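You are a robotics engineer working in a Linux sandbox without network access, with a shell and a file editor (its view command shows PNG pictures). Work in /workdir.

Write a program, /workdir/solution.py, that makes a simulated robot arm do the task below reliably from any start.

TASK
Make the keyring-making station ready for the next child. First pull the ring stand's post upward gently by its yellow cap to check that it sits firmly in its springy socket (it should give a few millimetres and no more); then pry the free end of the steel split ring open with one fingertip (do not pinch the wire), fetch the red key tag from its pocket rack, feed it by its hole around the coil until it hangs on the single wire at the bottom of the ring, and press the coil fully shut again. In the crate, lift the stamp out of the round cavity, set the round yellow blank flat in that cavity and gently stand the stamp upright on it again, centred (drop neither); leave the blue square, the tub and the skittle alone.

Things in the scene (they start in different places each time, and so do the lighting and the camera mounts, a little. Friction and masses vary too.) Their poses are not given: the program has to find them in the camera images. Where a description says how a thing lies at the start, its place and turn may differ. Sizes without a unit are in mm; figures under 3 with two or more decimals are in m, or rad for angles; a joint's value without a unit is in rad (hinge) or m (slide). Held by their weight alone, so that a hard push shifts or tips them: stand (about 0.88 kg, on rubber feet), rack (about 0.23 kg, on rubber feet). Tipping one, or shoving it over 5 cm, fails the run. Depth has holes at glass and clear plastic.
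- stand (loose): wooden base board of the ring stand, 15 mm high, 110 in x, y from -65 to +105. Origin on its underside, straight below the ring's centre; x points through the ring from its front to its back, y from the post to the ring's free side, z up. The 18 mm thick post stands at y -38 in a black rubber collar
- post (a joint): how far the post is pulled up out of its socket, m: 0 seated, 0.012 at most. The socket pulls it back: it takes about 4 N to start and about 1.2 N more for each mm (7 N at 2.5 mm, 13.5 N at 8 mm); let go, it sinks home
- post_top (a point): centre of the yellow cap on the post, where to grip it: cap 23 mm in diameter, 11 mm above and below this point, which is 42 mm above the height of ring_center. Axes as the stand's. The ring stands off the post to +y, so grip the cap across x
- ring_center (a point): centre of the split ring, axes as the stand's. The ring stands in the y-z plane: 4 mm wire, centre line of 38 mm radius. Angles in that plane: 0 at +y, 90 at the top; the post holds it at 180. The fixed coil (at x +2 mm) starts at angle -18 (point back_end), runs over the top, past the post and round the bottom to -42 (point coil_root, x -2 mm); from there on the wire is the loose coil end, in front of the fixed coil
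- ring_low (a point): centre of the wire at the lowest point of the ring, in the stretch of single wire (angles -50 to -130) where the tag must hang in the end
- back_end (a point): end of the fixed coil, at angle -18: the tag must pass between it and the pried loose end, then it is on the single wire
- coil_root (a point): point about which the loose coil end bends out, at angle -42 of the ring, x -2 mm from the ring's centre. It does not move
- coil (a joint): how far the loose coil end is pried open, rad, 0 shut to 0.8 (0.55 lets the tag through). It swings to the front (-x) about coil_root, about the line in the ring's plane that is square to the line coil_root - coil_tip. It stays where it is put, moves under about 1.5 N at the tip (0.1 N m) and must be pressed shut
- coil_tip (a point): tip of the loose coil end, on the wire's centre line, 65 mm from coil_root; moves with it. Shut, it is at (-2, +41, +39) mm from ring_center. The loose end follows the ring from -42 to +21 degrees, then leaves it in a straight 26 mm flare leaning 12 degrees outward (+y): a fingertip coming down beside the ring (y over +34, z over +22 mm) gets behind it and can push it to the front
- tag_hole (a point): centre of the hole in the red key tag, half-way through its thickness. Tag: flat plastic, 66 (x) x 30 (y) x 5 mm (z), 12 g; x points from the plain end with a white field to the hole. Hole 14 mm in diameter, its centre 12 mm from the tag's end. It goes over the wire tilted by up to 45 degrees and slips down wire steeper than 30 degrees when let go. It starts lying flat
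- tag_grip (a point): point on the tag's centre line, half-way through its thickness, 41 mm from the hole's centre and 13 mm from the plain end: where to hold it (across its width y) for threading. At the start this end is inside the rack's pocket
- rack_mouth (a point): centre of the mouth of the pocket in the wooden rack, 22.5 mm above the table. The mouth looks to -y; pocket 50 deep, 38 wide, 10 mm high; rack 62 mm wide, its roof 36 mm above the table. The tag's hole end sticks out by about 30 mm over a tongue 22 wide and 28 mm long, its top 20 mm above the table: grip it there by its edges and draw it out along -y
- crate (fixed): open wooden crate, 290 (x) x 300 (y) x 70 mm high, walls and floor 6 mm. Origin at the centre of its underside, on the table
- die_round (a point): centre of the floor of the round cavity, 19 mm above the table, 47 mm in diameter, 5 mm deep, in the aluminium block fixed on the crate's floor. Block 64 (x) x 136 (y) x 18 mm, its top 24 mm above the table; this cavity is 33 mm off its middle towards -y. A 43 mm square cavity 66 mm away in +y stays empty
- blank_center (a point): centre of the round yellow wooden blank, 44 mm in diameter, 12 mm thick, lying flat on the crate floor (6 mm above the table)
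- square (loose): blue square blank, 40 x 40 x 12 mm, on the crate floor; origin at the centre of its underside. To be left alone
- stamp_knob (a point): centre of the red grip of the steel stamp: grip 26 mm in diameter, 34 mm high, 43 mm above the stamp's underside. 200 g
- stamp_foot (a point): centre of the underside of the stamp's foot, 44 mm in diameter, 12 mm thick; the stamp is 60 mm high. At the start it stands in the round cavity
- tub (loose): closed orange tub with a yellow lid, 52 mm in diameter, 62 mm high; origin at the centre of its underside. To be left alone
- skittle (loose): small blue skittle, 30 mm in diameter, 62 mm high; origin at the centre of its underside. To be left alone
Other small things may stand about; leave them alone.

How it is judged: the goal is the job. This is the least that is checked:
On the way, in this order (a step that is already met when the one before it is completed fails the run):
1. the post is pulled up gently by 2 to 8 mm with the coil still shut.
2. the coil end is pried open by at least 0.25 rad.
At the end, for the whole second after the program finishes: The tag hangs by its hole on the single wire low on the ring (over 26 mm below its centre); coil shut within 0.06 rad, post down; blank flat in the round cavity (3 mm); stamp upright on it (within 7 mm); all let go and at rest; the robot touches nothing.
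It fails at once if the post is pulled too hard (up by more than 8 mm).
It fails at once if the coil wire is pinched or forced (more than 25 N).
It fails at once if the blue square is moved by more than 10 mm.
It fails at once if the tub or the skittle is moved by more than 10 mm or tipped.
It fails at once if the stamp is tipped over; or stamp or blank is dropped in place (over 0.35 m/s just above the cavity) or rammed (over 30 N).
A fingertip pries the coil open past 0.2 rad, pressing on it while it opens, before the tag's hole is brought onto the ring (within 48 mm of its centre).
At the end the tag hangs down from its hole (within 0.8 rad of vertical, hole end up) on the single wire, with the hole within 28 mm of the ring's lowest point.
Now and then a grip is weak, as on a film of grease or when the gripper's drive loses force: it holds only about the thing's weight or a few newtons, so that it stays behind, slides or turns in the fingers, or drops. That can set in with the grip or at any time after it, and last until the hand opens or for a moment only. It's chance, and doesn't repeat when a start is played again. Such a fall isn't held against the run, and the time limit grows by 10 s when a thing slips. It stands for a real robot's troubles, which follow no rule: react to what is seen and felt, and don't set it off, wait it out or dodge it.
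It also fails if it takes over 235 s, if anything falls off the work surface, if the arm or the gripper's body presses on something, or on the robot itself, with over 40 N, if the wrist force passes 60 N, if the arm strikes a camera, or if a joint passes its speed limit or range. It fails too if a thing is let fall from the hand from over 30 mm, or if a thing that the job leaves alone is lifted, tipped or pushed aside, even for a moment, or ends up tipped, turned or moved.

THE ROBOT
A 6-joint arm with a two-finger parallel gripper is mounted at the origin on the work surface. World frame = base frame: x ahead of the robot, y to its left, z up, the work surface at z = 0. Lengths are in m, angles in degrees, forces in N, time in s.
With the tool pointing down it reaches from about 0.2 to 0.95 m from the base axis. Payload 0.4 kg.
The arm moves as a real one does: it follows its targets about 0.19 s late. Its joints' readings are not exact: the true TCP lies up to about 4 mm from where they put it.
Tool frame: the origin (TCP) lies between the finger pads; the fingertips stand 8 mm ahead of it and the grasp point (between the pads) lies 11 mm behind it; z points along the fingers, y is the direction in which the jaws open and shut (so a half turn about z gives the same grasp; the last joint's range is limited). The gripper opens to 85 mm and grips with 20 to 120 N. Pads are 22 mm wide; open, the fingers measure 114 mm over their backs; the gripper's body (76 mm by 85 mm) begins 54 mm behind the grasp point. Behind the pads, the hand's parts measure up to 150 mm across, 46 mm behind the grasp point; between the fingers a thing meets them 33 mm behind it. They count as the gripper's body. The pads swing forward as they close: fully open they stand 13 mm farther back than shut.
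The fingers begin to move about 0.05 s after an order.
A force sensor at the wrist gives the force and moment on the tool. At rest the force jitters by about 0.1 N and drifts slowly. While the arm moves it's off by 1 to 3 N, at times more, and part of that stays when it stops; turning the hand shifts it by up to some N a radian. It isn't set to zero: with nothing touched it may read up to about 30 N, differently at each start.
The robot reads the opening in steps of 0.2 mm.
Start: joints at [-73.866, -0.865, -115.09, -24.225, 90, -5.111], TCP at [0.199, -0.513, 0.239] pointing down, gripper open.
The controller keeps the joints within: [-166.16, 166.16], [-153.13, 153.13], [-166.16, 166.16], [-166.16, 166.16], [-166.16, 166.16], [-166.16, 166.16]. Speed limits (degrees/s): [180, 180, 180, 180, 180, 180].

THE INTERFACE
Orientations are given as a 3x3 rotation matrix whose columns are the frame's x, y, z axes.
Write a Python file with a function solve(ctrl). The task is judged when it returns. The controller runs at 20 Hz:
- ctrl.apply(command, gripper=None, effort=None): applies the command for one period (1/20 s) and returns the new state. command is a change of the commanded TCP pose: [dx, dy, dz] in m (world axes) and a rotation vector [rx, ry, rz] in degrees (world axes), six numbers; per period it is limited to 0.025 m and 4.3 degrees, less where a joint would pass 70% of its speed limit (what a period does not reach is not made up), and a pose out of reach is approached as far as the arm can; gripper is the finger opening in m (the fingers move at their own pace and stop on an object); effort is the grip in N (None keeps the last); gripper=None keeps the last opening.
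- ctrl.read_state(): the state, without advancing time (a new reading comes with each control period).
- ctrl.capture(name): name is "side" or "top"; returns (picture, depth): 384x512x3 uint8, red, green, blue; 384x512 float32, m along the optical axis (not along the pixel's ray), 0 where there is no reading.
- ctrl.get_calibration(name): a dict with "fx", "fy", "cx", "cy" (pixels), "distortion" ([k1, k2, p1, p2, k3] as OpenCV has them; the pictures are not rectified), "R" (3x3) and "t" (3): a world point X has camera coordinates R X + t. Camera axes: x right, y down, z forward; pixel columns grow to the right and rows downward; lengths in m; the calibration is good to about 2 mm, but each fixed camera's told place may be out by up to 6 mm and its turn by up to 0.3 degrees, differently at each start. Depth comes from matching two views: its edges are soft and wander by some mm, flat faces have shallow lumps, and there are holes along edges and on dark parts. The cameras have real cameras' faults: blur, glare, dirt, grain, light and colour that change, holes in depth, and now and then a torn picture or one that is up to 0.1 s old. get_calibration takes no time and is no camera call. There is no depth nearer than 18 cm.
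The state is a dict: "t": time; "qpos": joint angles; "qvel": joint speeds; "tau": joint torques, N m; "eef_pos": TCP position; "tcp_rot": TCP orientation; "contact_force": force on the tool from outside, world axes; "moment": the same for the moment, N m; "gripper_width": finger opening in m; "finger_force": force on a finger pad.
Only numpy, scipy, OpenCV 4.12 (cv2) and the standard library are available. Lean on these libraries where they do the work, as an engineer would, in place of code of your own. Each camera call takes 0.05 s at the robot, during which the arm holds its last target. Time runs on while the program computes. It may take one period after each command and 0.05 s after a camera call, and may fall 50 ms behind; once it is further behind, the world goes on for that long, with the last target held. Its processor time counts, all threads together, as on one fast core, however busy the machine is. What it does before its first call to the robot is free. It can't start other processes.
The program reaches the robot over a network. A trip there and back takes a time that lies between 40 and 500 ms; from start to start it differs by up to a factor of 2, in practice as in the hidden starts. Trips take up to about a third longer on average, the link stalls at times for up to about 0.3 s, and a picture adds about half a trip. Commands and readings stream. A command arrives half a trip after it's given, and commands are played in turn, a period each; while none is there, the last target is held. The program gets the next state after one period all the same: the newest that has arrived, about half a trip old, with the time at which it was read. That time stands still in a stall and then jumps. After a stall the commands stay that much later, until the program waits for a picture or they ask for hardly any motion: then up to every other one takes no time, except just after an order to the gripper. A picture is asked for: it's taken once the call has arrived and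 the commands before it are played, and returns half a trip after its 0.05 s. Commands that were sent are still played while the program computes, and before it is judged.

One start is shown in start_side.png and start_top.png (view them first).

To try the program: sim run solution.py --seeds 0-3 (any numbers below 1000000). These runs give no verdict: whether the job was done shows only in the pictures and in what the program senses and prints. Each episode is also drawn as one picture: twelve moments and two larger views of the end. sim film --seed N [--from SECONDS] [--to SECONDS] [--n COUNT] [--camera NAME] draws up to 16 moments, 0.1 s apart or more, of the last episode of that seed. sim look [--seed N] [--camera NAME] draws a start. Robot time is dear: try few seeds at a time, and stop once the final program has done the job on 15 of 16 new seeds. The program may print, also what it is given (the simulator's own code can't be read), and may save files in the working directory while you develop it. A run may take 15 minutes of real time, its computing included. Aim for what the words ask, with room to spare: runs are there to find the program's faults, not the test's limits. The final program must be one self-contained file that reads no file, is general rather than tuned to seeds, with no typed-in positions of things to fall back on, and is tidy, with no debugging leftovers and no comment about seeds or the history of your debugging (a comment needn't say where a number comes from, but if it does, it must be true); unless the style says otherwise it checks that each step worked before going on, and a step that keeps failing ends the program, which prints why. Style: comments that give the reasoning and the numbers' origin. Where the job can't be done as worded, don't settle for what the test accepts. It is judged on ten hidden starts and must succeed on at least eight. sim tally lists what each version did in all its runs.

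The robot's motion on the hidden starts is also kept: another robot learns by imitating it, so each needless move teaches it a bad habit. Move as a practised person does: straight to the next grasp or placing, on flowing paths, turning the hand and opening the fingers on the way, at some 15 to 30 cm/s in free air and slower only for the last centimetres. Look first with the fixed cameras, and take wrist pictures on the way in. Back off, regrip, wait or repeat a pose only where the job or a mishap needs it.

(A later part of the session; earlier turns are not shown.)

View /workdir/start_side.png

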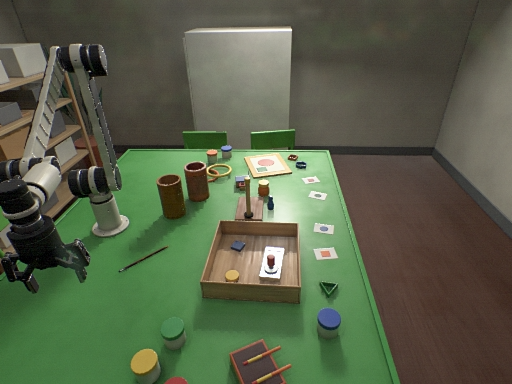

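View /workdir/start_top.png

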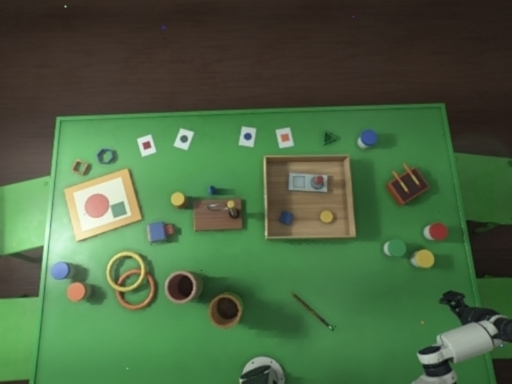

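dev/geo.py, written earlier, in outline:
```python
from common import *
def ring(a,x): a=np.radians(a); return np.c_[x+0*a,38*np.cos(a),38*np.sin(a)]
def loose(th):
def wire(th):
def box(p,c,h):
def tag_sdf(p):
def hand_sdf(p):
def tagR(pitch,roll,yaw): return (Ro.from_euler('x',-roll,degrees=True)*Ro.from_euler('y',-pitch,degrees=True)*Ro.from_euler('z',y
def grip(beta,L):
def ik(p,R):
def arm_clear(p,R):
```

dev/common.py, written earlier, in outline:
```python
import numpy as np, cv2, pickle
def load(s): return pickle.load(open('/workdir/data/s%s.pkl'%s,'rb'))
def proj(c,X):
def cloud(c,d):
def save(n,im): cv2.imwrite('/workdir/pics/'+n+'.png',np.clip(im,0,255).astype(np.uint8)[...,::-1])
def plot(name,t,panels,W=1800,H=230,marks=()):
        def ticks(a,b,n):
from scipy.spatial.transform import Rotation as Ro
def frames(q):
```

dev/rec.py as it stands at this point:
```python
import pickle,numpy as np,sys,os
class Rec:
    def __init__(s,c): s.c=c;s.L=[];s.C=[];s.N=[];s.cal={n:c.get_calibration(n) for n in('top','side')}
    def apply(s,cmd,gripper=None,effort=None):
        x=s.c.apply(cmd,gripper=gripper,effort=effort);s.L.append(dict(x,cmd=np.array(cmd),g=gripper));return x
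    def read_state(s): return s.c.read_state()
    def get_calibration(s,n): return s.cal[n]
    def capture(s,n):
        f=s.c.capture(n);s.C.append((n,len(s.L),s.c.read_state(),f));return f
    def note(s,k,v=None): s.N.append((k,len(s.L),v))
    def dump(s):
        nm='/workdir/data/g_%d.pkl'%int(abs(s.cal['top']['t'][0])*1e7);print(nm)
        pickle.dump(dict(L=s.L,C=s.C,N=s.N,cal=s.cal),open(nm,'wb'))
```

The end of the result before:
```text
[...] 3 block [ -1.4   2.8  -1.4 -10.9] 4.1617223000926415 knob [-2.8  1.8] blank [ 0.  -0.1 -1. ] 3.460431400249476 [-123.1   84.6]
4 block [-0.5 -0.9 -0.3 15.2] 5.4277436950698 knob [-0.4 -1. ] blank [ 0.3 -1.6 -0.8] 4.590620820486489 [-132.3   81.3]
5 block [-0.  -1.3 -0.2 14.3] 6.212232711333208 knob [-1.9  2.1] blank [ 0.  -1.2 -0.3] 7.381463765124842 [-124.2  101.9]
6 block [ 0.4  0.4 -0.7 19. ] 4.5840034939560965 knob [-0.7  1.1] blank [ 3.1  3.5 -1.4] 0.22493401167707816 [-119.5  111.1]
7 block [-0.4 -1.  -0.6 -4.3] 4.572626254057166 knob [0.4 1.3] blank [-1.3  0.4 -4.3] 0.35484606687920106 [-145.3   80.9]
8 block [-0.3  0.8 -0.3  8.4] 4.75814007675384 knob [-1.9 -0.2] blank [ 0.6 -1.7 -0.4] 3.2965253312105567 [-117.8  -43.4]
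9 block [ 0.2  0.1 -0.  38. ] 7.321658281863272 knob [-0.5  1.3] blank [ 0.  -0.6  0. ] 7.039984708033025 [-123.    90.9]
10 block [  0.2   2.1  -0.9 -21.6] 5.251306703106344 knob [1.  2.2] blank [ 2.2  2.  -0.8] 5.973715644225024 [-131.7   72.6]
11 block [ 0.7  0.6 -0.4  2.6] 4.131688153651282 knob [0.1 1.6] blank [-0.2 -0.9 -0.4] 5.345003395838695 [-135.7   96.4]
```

```bash
cd /workdir/dev; cat > t6.py <<'E'
from geo import *
import geo
geo.STANDS[:]=[(x,y,w) for x,y in((.52,.06),(.52,.11),(.52,.17),(.57,.17),(.62,.17)) for w in(-15,15)]
K=np.array([(-14,28,8,0,0,0),(0,28,8,0,0,0),(26,26,8,0,0,.5),(40,24,8,0,-.3,0),(49,24,8,0,-2,-.7),(55,23,10,0,-2.3,-1),(61,17,22,-15,-1.5,-.3),(69,10,35,-35,-.7,-.3),(82,2,46,-50,0,0)],float)
def path(th):
    W=wire(th);W=np.vstack([W[0]+(W[0]-W[1])*np.arange(14,0,-1)[:,None],W]);s=np.r_[0,np.cumsum(np.linalg.norm(np.diff(W,axis=0),axis=1))]-14
    for d in np.arange(-14,83,3.):
        k=[np.interp(d,K[:,0],c) for c in K.T[1:]];Rt=tagR(*k[:3]);w=np.array([np.interp(d,s,c) for c in W.T]);yield d,Rt,w+Rt@[k[3],k[4],0]
th=.72;W=wire(th)
for d,Rt,h in path(th):
    Rg,pg=grip(0,43);Rh=Rt@Rg;ph=h+Rt@pg
    print('%3d'%d,h.round(1),'hole %.1f fix %.1f hand %.1f %.1f arm %.0f'%(tag_sdf((W-h)@Rt).min()-2,tag_sdf((FIX-h)@Rt).min()-2,hand_sdf((W-ph)@Rh).min()-2,hand_sdf((FIX-ph)@Rh).min()-2,arm_all(ph,Rh).min()),'com z %.0f'%(h-22*Rt[:,0])[2], ph.round(0))
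E
python3 t6.py
python3 -W ignore - <<'E'
from common import *
import glob
for s in range(12):
    D=load(s)
    for n in('top','side'):
        I=np.array([f[0] for f in D[n]],float);d=np.array([f[1] for f in D[n]]);m=np.median(I,0);md=np.median(d,0)
        e=abs(I-m).mean((2,3));ed=((abs(d-md)>.03)&(d>0)&(md>0)).mean(2)
        print(s,n,e.max(1).round(1),ed.max(1).round(2),[(np.array_equal(d[i],d[i+1])) for i in range(len(d)-1)].count(True),end=' | ')
    print()
E
```

```text
-14 [-54.6  40.   33.3] hole 9.7 fix 43.6 hand 37.9 82.5 arm 64 com z 23 [-96.  38.  19.]
-11 [-52.6  39.5  31.1] hole 7.3 fix 41.3 hand 36.5 80.7 arm 62 com z 21 [-94.  37.  17.]
 -8 [-50.6  39.   28.9] hole 5.3 fix 39.1 hand 35.4 79.0 arm 59 com z 19 [-92.  37.  15.]
 -5 [-48.6  38.5  26.7] hole 4.3 fix 36.9 hand 34.4 77.3 arm 57 com z 16 [-90.  37.  12.]
 -2 [-46.6  38.1  24.5] hole 4.2 fix 34.9 hand 33.7 75.3 arm 54 com z 14 [-88.  36.  10.]
  1 [-44.7  37.6  22.3] hole 4.2 fix 32.9 hand 33.1 73.3 arm 52 com z 12 [-86.  36.   8.]
  4 [-42.7  37.2  20.1] hole 4.2 fix 30.9 hand 32.4 71.3 arm 51 com z 10 [-84.  35.   6.]
  7 [-40.7  36.8  17.9] hole 4.1 fix 28.9 hand 31.7 69.3 arm 50 com z 8 [-82.  35.   4.]
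 10 [-38.7  36.3  15.7] hole 4.1 fix 26.9 hand 31.0 67.4 arm 49 com z 6 [-80.  34.   2.]
 13 [-36.8  35.9  13.5] hole 4.1 fix 24.9 hand 30.2 65.5 arm 47 com z 4 [-78.  34.  -0.]
 16 [-34.8  35.5  11.2] hole 4.0 fix 22.9 hand 29.5 63.5 arm 46 com z 1 [-76.  34.  -2.]
 19 [-32.8  35.1   9. ] hole 4.0 fix 20.9 hand 28.7 61.6 arm 45 com z -1 [-74.  33.  -4.]
 22 [-30.8  34.6   6.8] hole 3.9 fix 19.0 hand 27.9 59.7 arm 44 com z -3 [-72.  33.  -6.]
 25 [-28.8  34.2   4.6] hole 3.6 fix 17.0 hand 26.7 57.3 arm 43 com z -5 [-70.  32.  -8.]
 28 [-27.1  34.8   2.4] hole 3.4 fix 15.2 hand 25.6 54.4 arm 43 com z -7 [-69.  33. -10.]
 31 [-25.4  35.6   0.2] hole 2.7 fix 13.5 hand 23.6 51.5 arm 42 com z -9 [-67.  34. -12.]
 34 [-23.6  36.2  -2.1] hole 3.1 fix 11.7 hand 21.2 48.4 arm 42 com z -11 [-65.  34. -14.]
 37 [-21.8  36.6  -4.4] hole 3.5 fix 9.8 hand 18.4 45.5 arm 42 com z -13 [-64.  35. -16.]
 40 [-19.9  36.7  -6.7] hole 3.6 fix 7.9 hand 15.7 43.1 arm 42 com z -16 [-62.  35. -18.]
 43 [-18.5  36.5  -9.2] hole 3.1 fix 6.5 hand 13.4 41.3 arm 39 com z -18 [-60.  35. -21.]
 46 [-17.   36.  -11.6] hole 2.6 fix 5.1 hand 11.4 39.6 arm 37 com z -20 [-59.  34. -23.]
 49 [-15.6  35.3 -14. ] hole 2.0 fix 3.6 hand 9.8 38.2 arm 34 com z -23 [-57.  34. -25.]
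 52 [-13.7  34.4 -16.2] hole 1.8 fix 2.3 hand 7.9 36.3 arm 34 com z -25 [-56.  33. -27.]
 55 [-11.9  33.3 -18.3] hole 1.7 fix 1.5 hand 6.5 34.5 arm 33 com z -27 [-54.  31. -29.]
 58 [ -9.7  32.8 -20.1] hole 1.8 fix 0.7 hand 3.3 32.6 arm 38 com z -28 [-52.  36. -30.]
 61 [ -7.5  31.9 -21.9] hole 1.9 fix 3.3 hand 1.4 31.2 arm 41 com z -30 [-49.  40. -32.]
 64 [ -5.4  30.5 -23.7] hole 2.2 fix 6.4 hand 1.2 30.0 arm 43 com z -32 [-45.  44. -34.]
 67 [ -3.4  28.8 -25.3] hole 3.7 fix 9.5 hand 2.4 29.3 arm 44 com z -34 [-41.  46. -38.]
 70 [ -2.6  26.8 -27.2] hole 4.0 fix 12.5 hand 5.3 28.6 arm 44 com z -37 [-38.  48. -41.]
 73 [ -2.4  24.6 -29.2] hole 4.0 fix 15.6 hand 7.3 27.1 arm 45 com z -40 [-36.  47. -45.]
 76 [ -2.1  22.2 -31. ] hole 3.9 fix 18.7 hand 9.5 26.0 arm 46 com z -42 [-34.  47. -48.]
 79 [ -1.9  19.7 -32.6] hole 3.7 fix 21.7 hand 11.9 24.6 arm 48 com z -44 [-32.  45. -51.]
 82 [ -1.7  17.  -34. ] hole 3.6 fix 24.6 hand 14.9 23.4 arm 47 com z -46 [-30.  44. -54.]
0 top [2.5 0.5 2.  0.4 0.4] [0.03 0.03 0.03 0.03 0.03] 0 | 0 side [0.6 6.9 5.5 0.6 0.6] [0.15 0.16 0.18 0.18 0.19] 0 | 
1 top [2.3 3.1 0.4 0.4 0.4] [0.02 0.03 0.02 0.02 0.02] 0 | 1 side [3.4 4.9 1.8 1.6 1. ] [0.13 0.14 0.13 0.16 0.14] 0 | 
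2 top [4.  4.7 4.7 3.8] [0.06 0.06 0.09 0.06] 0 | 2 side [0.7 2.5 0.8 0.8] [0.24 0.23 0.24 0.25] 0 | 
3 top [1.4 1.1 5.  3.1] [0.04 0.03 0.04 0.04] 0 | 3 side [1.1 1.3 2.3 1.2] [0.18 0.19 0.2  0.2 ] 0 | 
4 top [7.6 1.8 4.7 2.2] [0.06 0.06 0.07 0.05] 0 | 4 side [12.6  8.7 10.4  8.1] [0.26 0.22 0.22 0.23] 0 | 
5 top [2.8 1.3 1.1 1.5] [0.04 0.04 0.03 0.04] 0 | 5 side [2.1 4.8 2.2 7.5] [0.21 0.2  0.2  0.21] 0 | 
6 top [6.4 6.2 7.  4.1] [0.06 0.06 0.07 0.07] 0 | 6 side [9.  2.8 6.4 2.3] [0.25 0.23 0.22 0.22] 0 | 
7 top [7.1 1.1 1.  1.6] [0.04 0.04 0.04 0.04] 0 | 7 side [ 2.9  8.3  3.1 20.4] [0.2  0.22 0.2  0.21] 0 | 
8 top [ 6.5  9.4 11.3  7.5] [0.07 0.06 0.05 0.05] 0 | 8 side [13.8  0.9  1.9  1. ] [0.19 0.19 0.19 0.2 ] 0 | 
9 top [5.8 7.4 7.2 8.3] [0.06 0.06 0.06 0.05] 0 | 9 side [1.2 1.4 1.6 1. ] [0.21 0.22 0.21 0.21] 0 | 
10 top [1.2 1.2 1.1 1.2] [0.04 0.06 0.04 0.04] 0 | 10 side [10.5 10.7  6.9  7.4] [0.23 0.22 0.22 0.22] 0 | 
11 top [31.  35.8 36.6 20.9] [0.05 0.05 0.08 0.07] 0 | 11 side [28.1 40.5 37.2 23.3] [0.21 0.2  0.2  0.22] 0 |
```

```bash
cd /workdir; cat > solution.py <<'E'
"""Keyring station: check the post, open the ring, hang the tag, shut the ring, load the die."""
from collections import namedtuple

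import cv2
import numpy as np
from scipy import ndimage
from scipy.optimize import least_squares
from scipy.spatial.transform import Rotation, Slerp
from scipy.special import ndtr

MM = 1e-3
DT = 0.05
UP = np.array([0.0, 0.0, 1.0])
TRIES = 3


class Stuck(Exception):
    """A step cannot be done; the text says why."""


def rot_z(angle):
    c, s = np.cos(angle), np.sin(angle)
    return np.array([[c, -s, 0.0], [s, c, 0.0], [0.0, 0.0, 1.0]])


def wrap(angle, period=2 * np.pi):
    return (angle + period / 2) % period - period / 2


class Frame:
    def __init__(self, pose, z=0.0):
        self.pose, self.yaw = np.array(pose), pose[2]
        self.origin, self.rot = np.array([pose[0], pose[1], z]), rot_z(pose[2])

    def at(self, *mm):
        return self.origin + np.array(mm, float).squeeze() * MM @ self.rot.T

    def local(self, points):
        return (points - self.origin) @ self.rot / MM


# ---------------------------------------------------------------- seeing
Prism = namedtuple("Prism", "x y half_x half_y bottom top")
RING_HEIGHT = 134
BOARD = [Prism(0, 20, 55, 85, 0, 15)]
RACK_BODY = [Prism(0, 29.5, 31, 29.5, 0, 36), Prism(0, -14, 11, 14, 12, 20)]
RACK = RACK_BODY + [Prism(0, -15, 15, 15, 20, 25)]
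BLOCK = [Prism(0, 33, 32, 68, 6, 24)]
BLANK = [Prism(0, 0, 22, None, 6, 18)]
CRATE_FLOOR = 6


class Camera:
    def __init__(self, ctrl, name):
        self.ctrl, self.name = ctrl, name
        cal = ctrl.get_calibration(name)
        self.K = np.array([[cal["fx"], 0, cal["cx"]], [0, cal["fy"], cal["cy"]], [0, 0, 1.0]])
        self.distortion = np.asarray(cal["distortion"], float)
        self.R = np.array(cal["R"], float)
        self.centre = -self.R.T @ np.asarray(cal["t"], float)
        pixels = np.dstack(np.meshgrid(np.arange(512.0), np.arange(384.0)))
        flat = cv2.undistortPoints(pixels.reshape(-1, 1, 2), self.K, self.distortion)
        self.rays = np.dstack([flat.reshape(384, 512, 2), np.ones((384, 512))]) @ self.R
        self.levelled = False

    def project(self, points):
        return cv2.projectPoints(np.reshape(points, (-1, 3)) - self.centre, cv2.Rodrigues(self.R)[0],
                                 np.zeros(3), self.K, self.distortion)[0].reshape(-1, 2)

    def level(self, depth):
        p = (self.rays * depth[..., None])[::2, ::2].reshape(-1, 3)
        world = p + self.centre
        p = p[(abs(world[:, 2]) < 0.02) & (np.hypot(world[:, 0], world[:, 1]) < 0.9)]
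        basis, keep = np.c_[p[:, :2], np.ones(len(p))], np.ones(len(p), bool)
        for limit in (0.008, 0.005, 0.004, 0.004):
            plane = np.linalg.lstsq(basis[keep], p[keep, 2], rcond=None)[0]
            keep = abs(basis @ plane - p[:, 2]) < limit
        turn = Rotation.from_rotvec([-plane[1], plane[0], 0]).as_matrix()
        self.R, self.rays, self.centre[2] = self.R @ turn.T, self.rays @ turn.T, -plane[2]
        self.levelled = True

    def look(self, count):
        frames = [self.ctrl.capture(self.name) for _ in range(count)]
        depths = np.array([f[1] for f in frames])
        valid = (depths > 0).sum(0)
        rank = (count - valid + (valid - 1) // 2).clip(0, count - 1)
        median = np.take_along_axis(np.sort(depths, 0), rank[None], 0)
        good = (depths > 0) & (abs(depths - median) < 0.02)
        depth = np.where(valid > 0, (depths * good).sum(0) / np.maximum(good.sum(0), 1), np.nan)
        if not self.levelled:
            self.level(depth)
        return View(self, np.mean([f[0] for f in frames], 0, dtype=np.float32), depth)


Blob = namedtuple("Blob", "centre size yaw mask")


class View:
    def __init__(self, camera, rgb, depth):
        self.camera, self.rgb = camera, rgb
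        self.points = camera.centre + camera.rays * depth[..., None]
        self.z = self.points[..., 2] / MM
        self.smooth = cv2.medianBlur(np.nan_to_num(self.z).astype(np.float32), 3)

    def blobs(self, mask, thinnest=1):
        mask = cv2.morphologyEx(mask.astype(np.uint8), cv2.MORPH_OPEN, np.ones((thinnest, thinnest)))
        count, labels, stats, _ = cv2.connectedComponentsWithStats(mask)
        found = []
        for k in np.flatnonzero(stats[:, cv2.CC_STAT_AREA] >= 12):
            if k:
                own = (labels == k) & np.isfinite(self.z)
                centre, size, angle = cv2.minAreaRect((self.points[own][:, :2] / MM).astype(np.float32))
                long_way = np.radians(angle + (90 if size[1] > size[0] else 0))
                found.append(Blob(np.array(centre) * MM, sorted(size), long_way, own))
        return found

    def near(self, xy, radius):
        return np.hypot(self.points[..., 0] - xy[0], self.points[..., 1] - xy[1]) < radius * MM

    def above(self, height):
        return ndimage.binary_dilation(~(self.z < height), iterations=2)

    def best_turn(self, model, xy, anchor, floor):
        """Pose with the model's point `anchor` at xy and the yaw that explains the heights best."""
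        reach = max(np.hypot(abs(p.x - anchor[0]) + p.half_x, abs(p.y - anchor[1]) + p.half_y) for p in model)
        seen = self.points[self.near(xy, reach + 5)]
        tall = seen[:, 2] / MM
        results = []
        for yaw in np.radians(np.arange(-180, 180, 4)):
            pose = np.r_[xy - rot_z(yaw)[:2, :2] @ anchor * MM, yaw]
            x, y, _ = Frame(pose).local(seen).T
            height = np.max([np.where(outside(p, x, y) < 0, p.top, floor) for p in model], 0)
            gain = np.minimum(abs(tall - floor), 10) - np.minimum(abs(tall - height), 10)
            results.append((gain.sum() / max((height > floor).sum(), 1), pose))
        return max(results, key=lambda r: r[0])

    def fit(self, model, pose, floor, ignore=None, free=(0, 1, 2)):
        """Refine the pose by matching a blurred rendering of the model to the depth picture."""
        camera, pose, free = self.camera, np.array(pose, float), list(free)
        u, v = camera.project([pose[0], pose[1], model[0].top * MM])[0].astype(int)
        window = np.s_[max(v - 45, 0):v + 45, max(u - 45, 0):u + 45]
        rays, z = camera.rays[window].reshape(-1, 3), self.z[window].ravel()
        slope = -rays[:, :2] / rays[:, 2:]
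        layers = sorted(((h, k) for k, p in enumerate(model) for h in np.linspace(
            p.top, p.bottom, max(2, int((p.top - p.bottom) / 8) + 1), endpoint=False)), reverse=True)

        def render(slope, pose, blur):
            frame = Frame(pose)
            eye, slope = frame.local(camera.centre), slope @ frame.rot[:2, :2]
            cover, height = np.zeros(len(slope)), np.full(len(slope), float(floor))
            for h, k in layers:
                x, y = (eye[:2] + slope * (eye[2] - h)).T
                hit = np.maximum(cover, ndtr(-outside(model[k], x, y) * camera.K[0, 0] / (blur * (eye[2] - h))))
                height += (hit - cover) * (h - floor)
                cover = hit
            return height, cover

        def residual(values, slope, z):
            pose[free] = values
            height = render(slope, pose, 0.95)[0]
            basis = np.c_[np.ones(len(z)), height]
            return z - basis @ np.linalg.lstsq(basis, z, rcond=None)[0]

        for _ in range(2):
            height, cover = render(slope, pose, 2.0)
            use = (cover > 0.03) & (abs(z - height) < 20 + 0.3 * (height - floor))
            if ignore is not None:
                use &= ~ignore[window].ravel()
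            if use.sum() < 25:
                break
            pose[free] = least_squares(residual, pose[free], args=(slope[use], z[use]), loss="soft_l1", f_scale=3,
                                       x_scale=np.array([MM, MM, 0.01])[free], xtol=1e-4, ftol=1e-4).x
        return pose


def outside(prism, x, y):
    if prism.half_y is None:
        return np.hypot(x - prism.x, y - prism.y) - prism.half_x
    return np.maximum(abs(x - prism.x) - prism.half_x, abs(y - prism.y) - prism.half_y)


def find_stand(view):
    caps = [b for b in view.blobs(abs(view.smooth - RING_HEIGHT - 50) < 12) if b.size[1] < 40]
    score, pose = max((view.best_turn(BOARD, b.centre, (0, -38), 0) for b in caps),
                      key=lambda r: r[0], default=(0, None))
    if score < 3:
        raise Stuck("the ring stand is not in sight")
    return Frame(view.fit(BOARD, pose, 0, view.above(28)), RING_HEIGHT * MM)


def find_rack(view):
    roofs = [b for b in view.blobs(abs(view.smooth - 36) < 6, 5) if b.size[0] > 38 and b.size[1] < 75]
    score, pose = max((view.best_turn(RACK, b.centre, (0, 29.5), 0) for b in roofs),
                      key=lambda r: r[0], default=(0, None))
    if score < 3:
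        raise Stuck("the tag's rack is not in sight")
    return Frame(view.fit(RACK, pose, 0, view.above(48)))


def find_crate(view):
    walls = cv2.morphologyEx((abs(view.smooth - 58) < 22).astype(np.uint8), cv2.MORPH_CLOSE, np.ones((3, 3)))
    for b in view.blobs((walls > 0) & (abs(view.z - 58) < 30)):
        if b.size[0] > 270 and b.size[1] < 325:
            return Frame([*b.centre, wrap(b.yaw, np.pi / 2)])
    raise Stuck("the crate is not in sight")


def inside_crate(view, crate):
    return abs(crate.local(view.points)[..., :2]).max(-1) < 133


def find_die(view, crate):
    inside = inside_crate(view, crate)
    for b in view.blobs(inside & (view.smooth > 14), 5):
        if 50 < b.size[0] < 85 and b.size[1] > 115:
            along = rot_z(b.yaw)[:2, 0]
            knob = np.median(view.points[b.mask & (view.z > 60)][:, :2], 0)
            if (knob - b.centre) @ along > 0:
                along = -along
            pose = [*(b.centre - 33 * MM * along), np.arctan2(-along[0], along[1])]
            return Frame(view.fit(BLOCK, pose, CRATE_FLOOR, view.above(34)))
    raise Stuck("the die block is not in sight")


def find_blank(view, crate, die):
    on_block = outside(BLOCK[0], *np.moveaxis(die.local(view.points)[..., :2], -1, 0)) < 8
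    things = [b for b in view.blobs(inside_crate(view, crate) & ~on_block & (abs(view.smooth - 19) < 7), 3)
              if b.size[0] > 30 and b.size[1] < 65]
    yellow = [(np.median(view.rgb[b.mask] @ [0.5, 0.5, -1]), k) for k, b in enumerate(things)]
    if not yellow or max(yellow)[0] < 15:
        return None
    return view.fit(BLANK, [*things[max(yellow)[1]].centre, 0], CRATE_FLOOR, view.above(34) | on_block, (0, 1))[:2]


def wrist_error(view, state):
    expected = state["eef_pos"] - 255.7 * MM * state["tcp_rot"][:, 2]
    top = view.near(expected, 45) & (abs(view.z - expected[2] / MM) < 12)
    if top.sum() < 100:
        raise Stuck("the top camera does not show the wrist where the joints put it")
    top &= abs(view.z - np.median(view.z[top])) < 7
    disc = ndimage.binary_opening(ndimage.binary_fill_holes(top), cv2.getStructuringElement(cv2.MORPH_ELLIPSE, (9, 9)))
    height, rays = np.nanmedian(view.z[disc]) * MM, view.camera.rays[disc]
    seen = view.camera.centre + (rays * (height - view.camera.centre[2]) / rays[:, 2:]).mean(0)
    outward = np.r_[expected[:2], 0] / np.linalg.norm(expected[:2])
    return seen + 3 * MM * outward - expected


# ---------------------------------------------------------------- moving
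FREE, NEAR = 0.26, 0.07
TURN_RATE = 75
Leg = namedtuple("Leg", "pos rot speed width", defaults=(None, FREE, None))


def hand_down(yaw):
    return rot_z(yaw) @ np.diag([1.0, -1.0, -1.0])


def tip_reach(width):
    return (8 - 57.2 + np.sqrt(57.5 ** 2 - (width / 2 - 5.5) ** 2)) * MM


def hand_gap(points, tips, yaw, width):
    across, along, above = abs(Frame([*tips[:2], yaw]).local(points) * [1, 1, 0]).T
    above = (points[:, 2] - tips[2]) / MM
    gap_x = across - np.interp(above, [0, 30, 45, 65, 73], [11, 13, 20, 20, 39])
    gap_y = along - width / 2 - np.interp(above, [0, 30, 47], [14.5, 16, 32])
    return np.min(np.maximum(np.maximum(gap_x, gap_y), -3 * above), initial=100)


class Arm:
    def __init__(self, ctrl):
        self.ctrl = ctrl
        self.log = [ctrl.read_state()]
        self.target, self.rot = self.state["eef_pos"].copy(), self.state["tcp_rot"].copy()
        self.error = np.zeros(3)

    @property
    def state(self):
        return self.log[-1]

    @property
    def pos(self):
        return self.target + self.error

    @property
    def actual(self):
        return self.state["eef_pos"] + self.error

    @property
    def width(self):
        return self.state["gripper_width"] / MM

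    def mean(self, key, count=5):
        return np.mean([s[key] for s in self.log[-count:]], 0)

    def side_force(self, tare):
        return np.cross(self.state["moment"] - tare, self.rot[:, 2]) / 0.2

    def step(self, pos=None, rot=None, width=None, effort=None):
        target = self.target if pos is None else pos - self.error
        rot = self.rot if rot is None else rot
        turn = Rotation.from_matrix(rot @ self.rot.T).as_rotvec(degrees=True)
        self.log.append(self.ctrl.apply(np.r_[target - self.target, turn],
                                        gripper=None if width is None else width * MM, effort=effort))
        self.target, self.rot = target, rot

    def wait(self, seconds, **orders):
        for _ in range(round(seconds / DT)):
            self.step(**orders)

    def settle(self, within=0.4):
        for _ in range(30):
            if np.linalg.norm(self.state["eef_pos"] - self.target) < within * MM:
                return
            self.step()

    def adopt_reading(self):
        for _ in range(40):
            self.step()
            old, new = self.log[-4], self.state
            if new["t"] > old["t"] + 2 * DT and np.linalg.norm(new["eef_pos"] - old["eef_pos"]) < 0.15 * MM:
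                break
        self.target, self.rot = self.state["eef_pos"].copy(), self.state["tcp_rot"].copy()

    def move(self, *legs, blend=0.45, until=None):
        points, rots, times, widths = [self.pos], [self.rot], [0.0], {}
        for leg in legs:
            rot = rots[-1] if leg.rot is None else leg.rot
            if leg.width is not None:
                widths[int((times[-1] + blend / 2) / DT) if times[-1] else 0] = leg.width
            turn = np.degrees(Rotation.from_matrix(rot @ rots[-1].T).magnitude())
            times.append(times[-1] + max(np.linalg.norm(leg.pos - points[-1]) / leg.speed, turn / TURN_RATE, 1e-3))
            points.append(leg.pos)
            rots.append(rot)
        window = np.hanning(round(blend / DT) + 2)[1:-1]
        t = np.clip(np.arange(2 - len(window), np.ceil(times[-1] / DT) + len(window)) * DT, 0, times[-1])
        quats = Slerp(times, Rotation.from_matrix(rots))(t).as_quat()
        quats[1:] *= np.cumprod(np.sign((quats[1:] * quats[:-1]).sum(1)))[:, None]
        tracks = [np.interp(t, times, c) for c in np.transpose(points)] + list(quats.T)
        path = np.transpose([np.convolve(c, window / window.sum(), "valid") for c in tracks])
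        for k, (pos, rot) in enumerate(zip(path[:, :3], Rotation.from_quat(path[:, 3:]).as_matrix())):
            self.step(pos, rot, widths.get(k))
            if until is not None and until():
                return True
        return False

    def fingers(self, width, effort=None):
        self.step(width=width, effort=effort)
        for k in range(30):
            self.step()
            old, new = self.log[-3], self.state
            still = new["t"] > old["t"] and abs(new["gripper_width"] - old["gripper_width"]) < 0.3 * MM
            if abs(self.width - width) < 1 or (k > 3 and still and new["finger_force"] > 3):
                break

    def grip(self, size, effort):
        self.fingers(size - 12, effort)
        return self.holds(size)

    def holds(self, size):
        return abs(self.width - size) < 3

    def centre_on(self, size):
        tare, axis = self.mean("moment"), self.rot[:, 1]
        for width in np.arange(min(self.width, size + 9), size - 2, -0.7):
            self.step(width=width)
            if self.state["finger_force"] > 0.1:
                break
        free = np.mean([s["gripper_width"] for s in self.log[-2:]]) / MM
        side = np.sign(self.side_force(tare) @ axis)
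        shift = side * max(free - size, 0) / 2 * MM * axis
        self.error -= shift
        self.move(Leg(self.pos + shift, speed=0.015), blend=0.15)
        self.settle()
        return shift

    def touch_down(self, pos, slow_from, beyond=3, speed=0.003):
        """Lower until something is felt; True if it was."""
        forces = []

        def felt():
            forces.append(self.state["contact_force"][2])
            return len(forces) > 5 and forces[-1] - np.median(forces[-16:-3]) > 2.5

        touched = self.move(Leg(pos + slow_from * MM * UP, speed=0.01), Leg(pos - beyond * MM * UP, speed=speed),
                            blend=0.15, until=felt)
        if touched:
            self.step(np.r_[self.pos[:2], self.actual[2]])
        return touched


# ---------------------------------------------------------------- the ring
COIL_ROOT = np.array([-2, 38 * np.cos(np.radians(-42)), 38 * np.sin(np.radians(-42))])
COIL_TIP = np.array([-2, 40.9, 39.0])
COIL_AXIS = np.cross([1, 0, 0], COIL_TIP - COIL_ROOT) / np.linalg.norm(COIL_TIP - COIL_ROOT)
OPEN_ANGLE = 0.72


def bent(points, angle):
    return Rotation.from_rotvec(angle * COIL_AXIS).apply(points - COIL_ROOT) + COIL_ROOT


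def wire_line(angle):
    def arc(first, last):
        a = np.radians(np.linspace(first, last, 22))
        return np.c_[np.full(len(a), -2.0), 38 * np.cos(a), 38 * np.sin(a)]

    loose = bent(np.vstack([COIL_TIP, arc(21, -42)]), angle)
    return np.vstack([loose, arc(-45, -108)])


def along_wire(line, distance):
    run = np.r_[0, np.cumsum(np.linalg.norm(np.diff(line, axis=0), axis=1))]
    if distance < 0:
        return line[0] + (line[1] - line[0]) * distance / run[1]
    return np.array([np.interp(distance, run, c) for c in line.T])


THREADING = np.array([
    # along, pitch, roll, swing, hole x, hole y
    (0, 28, 8, 0, 0, 0),
    (26, 27, 8, 0, 0, 0.5),
    (40, 25, 8, 0, -0.3, 0),
    (49, 25, 8, 0, -2, -0.7),
    (56, 25, 10, 0, -2.5, -1),
    (61, 23, 18, -10, -1.5, -0.3),
    (69, 15, 31, -32, -0.7, -0.3),
    (82, 4, 45, -48, 0, 0)])
TAG_WIDTH = 30
HOLE_AHEAD = 43


class Job:
    def __init__(self, ctrl):
        self.arm = Arm(ctrl)
        self.top, self.side = Camera(ctrl, "top"), Camera(ctrl, "side")
        self.scene = self.top.look(5)
        self.stand = find_stand(self.scene)
        self.rack = find_rack(self.scene)
        self.crate = find_crate(self.scene)
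        self.die = find_die(self.scene, self.crate)
        self.blank = find_blank(self.scene, self.crate, self.die)
        self.across_ring = hand_down(self.stand.yaw - np.pi / 2)

    def run(self):
        self.check_post()
        self.pry_coil()
        self.draw_tag()
        self.regrip_tag()
        self.thread_tag()
        self.shut_coil()

    def check_post(self):
        arm, stand = self.arm, self.stand
        arm.move(Leg(stand.at(0, -38, 85), self.across_ring, width=46))
        arm.adopt_reading()
        arm.error = wrist_error(self.top.look(2), arm.state)
        for _ in range(TRIES):
            arm.move(Leg(stand.at(0, -38, 33) + tip_reach(23) * UP, self.across_ring, 0.1, 34), blend=0.35)
            arm.settle()
            self.note('pinch', arm.centre_on(23))
            pulled = arm.grip(23, 30) and self.pull_post()
            arm.fingers(46)
            if pulled:
                return
        raise Stuck("the post's cap keeps slipping out of the grip")

    def pull_post(self):
        arm = self.arm
        arm.wait(0.15)
        start, tare = arm.pos, arm.mean("contact_force", 3)[2]

        def pull():
            return tare - arm.mean("contact_force", 2)[2]

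        self.note('pull')
        arm.move(Leg(start + 6.5 * MM * UP, speed=0.004), blend=0.1, until=lambda: pull() > 7)
        arm.wait(0.35)
        held = pull()
        self.note('held', (held, arm.actual[2] - start[2]))
        arm.move(Leg(start, speed=0.005), blend=0.1, until=lambda: pull() < 5)
        return held > 6.7

    def fingertip(self, edge, side, width):
        """TCP that puts the inner bottom edge of one pad at `edge`."""
        return self.stand.at(np.array(edge) - [side * width / 2, 0, 0]) + tip_reach(width) * UP

    def pry_coil(self):
        arm, width = self.arm, 56
        spot = COIL_TIP + [2, 0, 0] + np.array([0, -0.208, -0.978]) * 9
        edges = [bent(spot, a) * [1, 0, 1] + [0, 43, 0] for a in np.linspace(0, OPEN_ANGLE, 9)]
        self.note('pry')
        arm.move(Leg(self.fingertip(edges[0] + [11, -8, 1], 1, width), speed=0.13, width=width),
                 Leg(self.fingertip(edges[0] + [4, 0, 0], 1, width), speed=0.04),
                 *[Leg(self.fingertip(e, 1, width), speed=0.025) for e in edges], blend=0.3)
        arm.settle()
        self.note('pried', arm.state["finger_force"])

    def draw_tag(self):
        arm, rack = self.arm, self.rack
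        rot = hand_down(rack.yaw - np.pi / 2)
        grip = rack.at(0, -16, 19) + tip_reach(TAG_WIDTH) * UP
        arm.move(Leg(arm.pos + self.stand.rot @ [4 * MM, 0, 25 * MM], speed=0.1),
                 Leg(np.r_[(arm.pos[:2] + 3 * grip[:2]) / 4, arm.pos[2] + 15 * MM], rot, width=42),
                 Leg(grip + 70 * MM * UP), Leg(grip + 18 * MM * UP, speed=0.18), Leg(grip, speed=0.05))
        arm.settle()
        self.note('rack')
        if not arm.grip(TAG_WIDTH, 30):
            raise Stuck("no tag")
        self.note('gripped', arm.width)

    def free_spot(self, start):
        view = self.scene
        goal = self.stand.at(-90, 38, 0)[:2]
        close = view.near(start, 330)
        low, tall = view.points[close & (view.smooth > 6)][:, :2], view.points[close & (view.smooth > 45)][:, :2]
        from scipy.spatial import cKDTree
        grid = start[:2] + np.mgrid[-22:23, -22:23].reshape(2, -1).T * 0.01
        tail = self.rack.rot[:2, 1] * MM
        room = np.min([np.minimum(cKDTree(low).query(grid + k * tail)[0] - 48 * MM,
                                  cKDTree(tall).query(grid + k * tail)[0] - 80 * MM) for k in (0, 42)], 0)
        cost = np.linalg.norm(grid - start[:2], axis=1) + 0.5 * np.linalg.norm(grid - goal, axis=1) + 10 * np.maximum(-room, 0)
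        return grid[np.argmin(cost)]

    def regrip_tag(self):
        arm, rack = self.arm, self.rack
        grip = arm.pos
        out = grip + rack.rot @ [0, -44 * MM, 1 * MM]
        spot = np.r_[self.free_spot(out), tip_reach(TAG_WIDTH)]
        self.note('spot', spot)
        arm.move(Leg(grip + rack.rot @ [0, -5 * MM, 1 * MM], speed=0.04), Leg(out, speed=0.08),
                 Leg(out + rack.rot @ [0, -4 * MM, 8 * MM], speed=0.08),
                 Leg(spot + 28 * MM * UP, speed=0.16), Leg(spot + 5 * MM * UP, speed=NEAR), blend=0.35)
        self.note('touch', (arm.touch_down(spot, 2, speed=0.004), arm.actual[2] - spot[2]))
        table = arm.pos
        arm.fingers(40)
        again = table + rack.rot @ [0, (HOLE_AHEAD - 2) * MM, 0.5 * MM]
        arm.move(Leg(table + rack.rot @ [0, 6 * MM, 3 * MM], speed=0.05), Leg(again + rack.rot @ [0, -6 * MM, 2.5 * MM], speed=0.08),
                 Leg(again, speed=0.03), blend=0.3)
        arm.settle()
        if not arm.grip(TAG_WIDTH, 50):
            raise Stuck("no tag")
        self.note('regripped', arm.width)
        self.hole = np.array([HOLE_AHEAD * MM, 0, tip_reach(TAG_WIDTH) - 2 * MM])

    def threading_pose(self, distance, line):
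        pitch, roll, swing, x, y = (np.interp(distance, THREADING[:, 0], c) for c in THREADING.T[1:])
        tag = Rotation.from_euler("XYZ", [-roll, -pitch, swing], degrees=True).as_matrix()
        rot = self.stand.rot @ tag @ hand_down(0)
        return self.stand.at(along_wire(line, distance) + tag @ [x, y, 0]) - rot @ self.hole, rot

    def thread_tag(self):
        arm = self.arm
        line = wire_line(OPEN_ANGLE)
        pos, rot = self.threading_pose(-14, line)
        front = pos + self.stand.rot @ [-45 * MM, 0, 10 * MM]
        arm.move(Leg(arm.pos + 50 * MM * UP, speed=0.15), Leg(front, rot))
        arm.settle()
        self.note('front')
        self.top.look(3), self.side.look(2)
        arm.move(Leg(pos, speed=0.1))
        arm.settle()
        self.note('hover')
        self.top.look(3), self.side.look(2)
        tare = arm.mean("contact_force")
        legs = [Leg(*self.threading_pose(d, line), np.interp(d, [0, 8, 40, 48], [0.012, 0.018, 0.018, 0.011]))
                for d in np.arange(-10, THREADING[-1, 0] + 1, 2)]
        if arm.move(*legs, blend=0.25, until=lambda: np.linalg.norm(arm.mean("contact_force", 2) - tare) > 7):
            raise Stuck("jam")
        arm.settle()
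        self.note('threaded')
        arm.fingers(46)
        arm.wait(0.3)

    def shut_coil(self):
        arm, width = self.arm, 56
        edges = [(bent(COIL_TIP, a) - [2, 0, 9]) * [1, 0, 1] + [0, 43, 0] for a in np.linspace(OPEN_ANGLE, 0, 9)]
        back = arm.pos - 25 * MM * arm.rot[:, 2]
        start = self.fingertip(edges[0] - [9, 0, 0], -1, width)
        self.note('retreat')
        arm.move(Leg(back, speed=0.08), Leg(self.stand.at(-45, 80, 35), hand_down(self.stand.yaw - np.radians(70)), 0.15, 56),
                 Leg(start + self.stand.rot @ [0, 30 * MM, 6 * MM], self.across_ring, 0.12),
                 Leg(start, speed=0.07), blend=0.35)
        self.note('shut')
        arm.move(*[Leg(self.fingertip(e, -1, width), speed=0.03) for e in edges[:-1]],
                 Leg(self.fingertip(edges[-1] + [1.5, 0, 0], -1, width), speed=0.01), blend=0.25)
        arm.settle()
        self.note('pressed', arm.state["finger_force"])
        arm.move(Leg(arm.pos + self.stand.rot @ [-4 * MM, 0, 0], speed=0.02), Leg(arm.pos + self.stand.rot @ [-10 * MM, 0, 50 * MM], speed=0.12),
                 Leg(self.die.at(0, 0, 200)))
        arm.settle()
        self.note('away')
        self.top.look(3), self.side.look(3)

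    def note(self, *a):
        pass


def solve(ctrl):
    try:
        Job(ctrl).run()
    except Stuck as why:
        print("Stopped:", why)
E
cat > dev/run.py <<'E'
import sys;sys.path[:0]=['/workdir/dev','/workdir']
import numpy as np, solution as S
from rec import Rec
np.set_printoptions(precision=4,suppress=True)
def solve(ctrl):
    c=Rec(ctrl)
    def note(self,k,v=None):
        c.note(k,v); c.note('_'+k,dict(error=self.arm.error.copy(),stand=self.stand.pose.copy(),hole=getattr(self,'hole',None),rack=self.rack.pose))
        if v is not None: print('%.1f'%self.arm.state['t'],k,np.round(v,4))
    S.Job.note=note
    try: S.solve(c)
    finally: c.dump()
E
cat > dev/fake.py <<'E'
import sys;sys.path[:0]=['/workdir/dev','/workdir']
from common import *
import solution as S
class Fake:
    def __init__(s,cal,top=(),side=(),s0=None): s.cal=cal;s.f={'top':list(top),'side':list(side)};s.i={'top':0,'side':0};s.s0=s0
    def get_calibration(s,n): return s.cal[n]
    def read_state(s): return s.s0
    def capture(s,n): s.i[n]+=1;return s.f[n][(s.i[n]-1)%len(s.f[n])]
    def load(s,n,fr): s.f[n]=list(fr);s.i[n]=0
def fake(sd):
    D=load(sd);return Fake(D['cal'],D['top'],D['side'],D['s0'])
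E
cd dev; cat > t7.py <<'E'
from fake import *
import time
np.set_printoptions(precision=1,suppress=True,linewidth=200)
for sd in range(12):
    f=fake(sd);t=time.process_time();j=S.Job(f);t=time.process_time()-t;k=[1e3,1e3,57.3]
    V=j.scene;pts=V.points[(V.smooth>40)&V.near(j.rack.origin,200)&(V.smooth<100)]
    g=[S.hand_gap(pts,j.rack.at(0,y,19),j.rack.yaw-np.pi/2,w) for y,w in((-16,42),(-40,30),(-60,30))]
    out=j.rack.at(0,-60,0)
    print(sd,'%.2f'%t,j.stand.pose*k,j.rack.pose*k,j.crate.pose*k,j.crate.local(j.die.origin)[:2],j.crate.local(np.r_[j.blank,0])[:2],np.array(g),j.rack.local(np.r_[j.free_spot(out),0])[:2])
E
OMP_NUM_THREADS=1 python3 -W ignore t7.py
```

```text
0 0.20 [575.3 140.2 -14. ] [506.9 307.    0.5] [ 531.6 -209.2   -3.6] [ 61.2 -26.9] [-74.  -70.4] [61.3 45.3 35.2] [ -30.4 -109.8]
1 0.18 [594.4 136.2  10.4] [473.6 278.9  -5.3] [ 506.9 -172.7   -0.4] [ 49.2 -33.6] [-64.9 -68.8] [65.3 71.3 71.3] [   5.6 -119.7]
2 0.18 [625.6  82.9 -11.9] [503.6 300.2 -18.6] [ 583.8 -224.8    1.9] [ 59.5 -17.7] [-73.5 -63.9] [74.8 72.5 72.5] [ 53.9 -94.6]
3 0.18 [531.5 117.3   0.6] [495.3 290.8 -16.5] [ 602.4 -250.3    5.1] [ 52.9 -18.4] [-62.2  76.9] [25.  31.  29.5] [ -37.6 -144.2]
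4 0.17 [580.8 162.9 -12.5] [472.4 284.7 -17. ] [ 539.  -184.5   -1.6] [65.5 -3.8] [-69.5  74.3] [47.5 52.7 52.7] [  27.1 -114.4]
5 0.16 [610.8 124.5  -6.7] [421.3 279.5 -13.6] [ 496.  -151.7    3.7] [ 53.  -29.3] [-64.5  80.4] [100. 100. 100.] [ 65.4 -75.1]
6 0.16 [550.4  72.4  -4.3] [539.2 265.9 -17.2] [ 563.3 -211.     3. ] [ 53.4 -44.7] [-62.4 -71.3] [18. 24. 24.] [ -55.1 -118.9]
Traceback (most recent call last):
  File "/workdir/dev/t7.py", line 9, in <module>
    print(sd,'%.2f'%t,j.stand.pose*k,j.rack.pose*k,j.crate.pose*k,j.crate.local(j.die.origin)[:2],j.crate.local(np.r_[j.blank,0])[:2],np.array(g),j.rack.local(np.r_[j.free_spot(out),0])[:2])
                                                                                                  ~~~~~~~~~~~~~^^^^^^^^^^^^^^^^^^
  File "/workdir/solution.py", line 39, in local
    return (points - self.origin) @ self.rot / MM
            ~~~~~~~^~~~~~~~~~~~~
ValueError: operands could not be broadcast together with shapes (2,) (3,)
```

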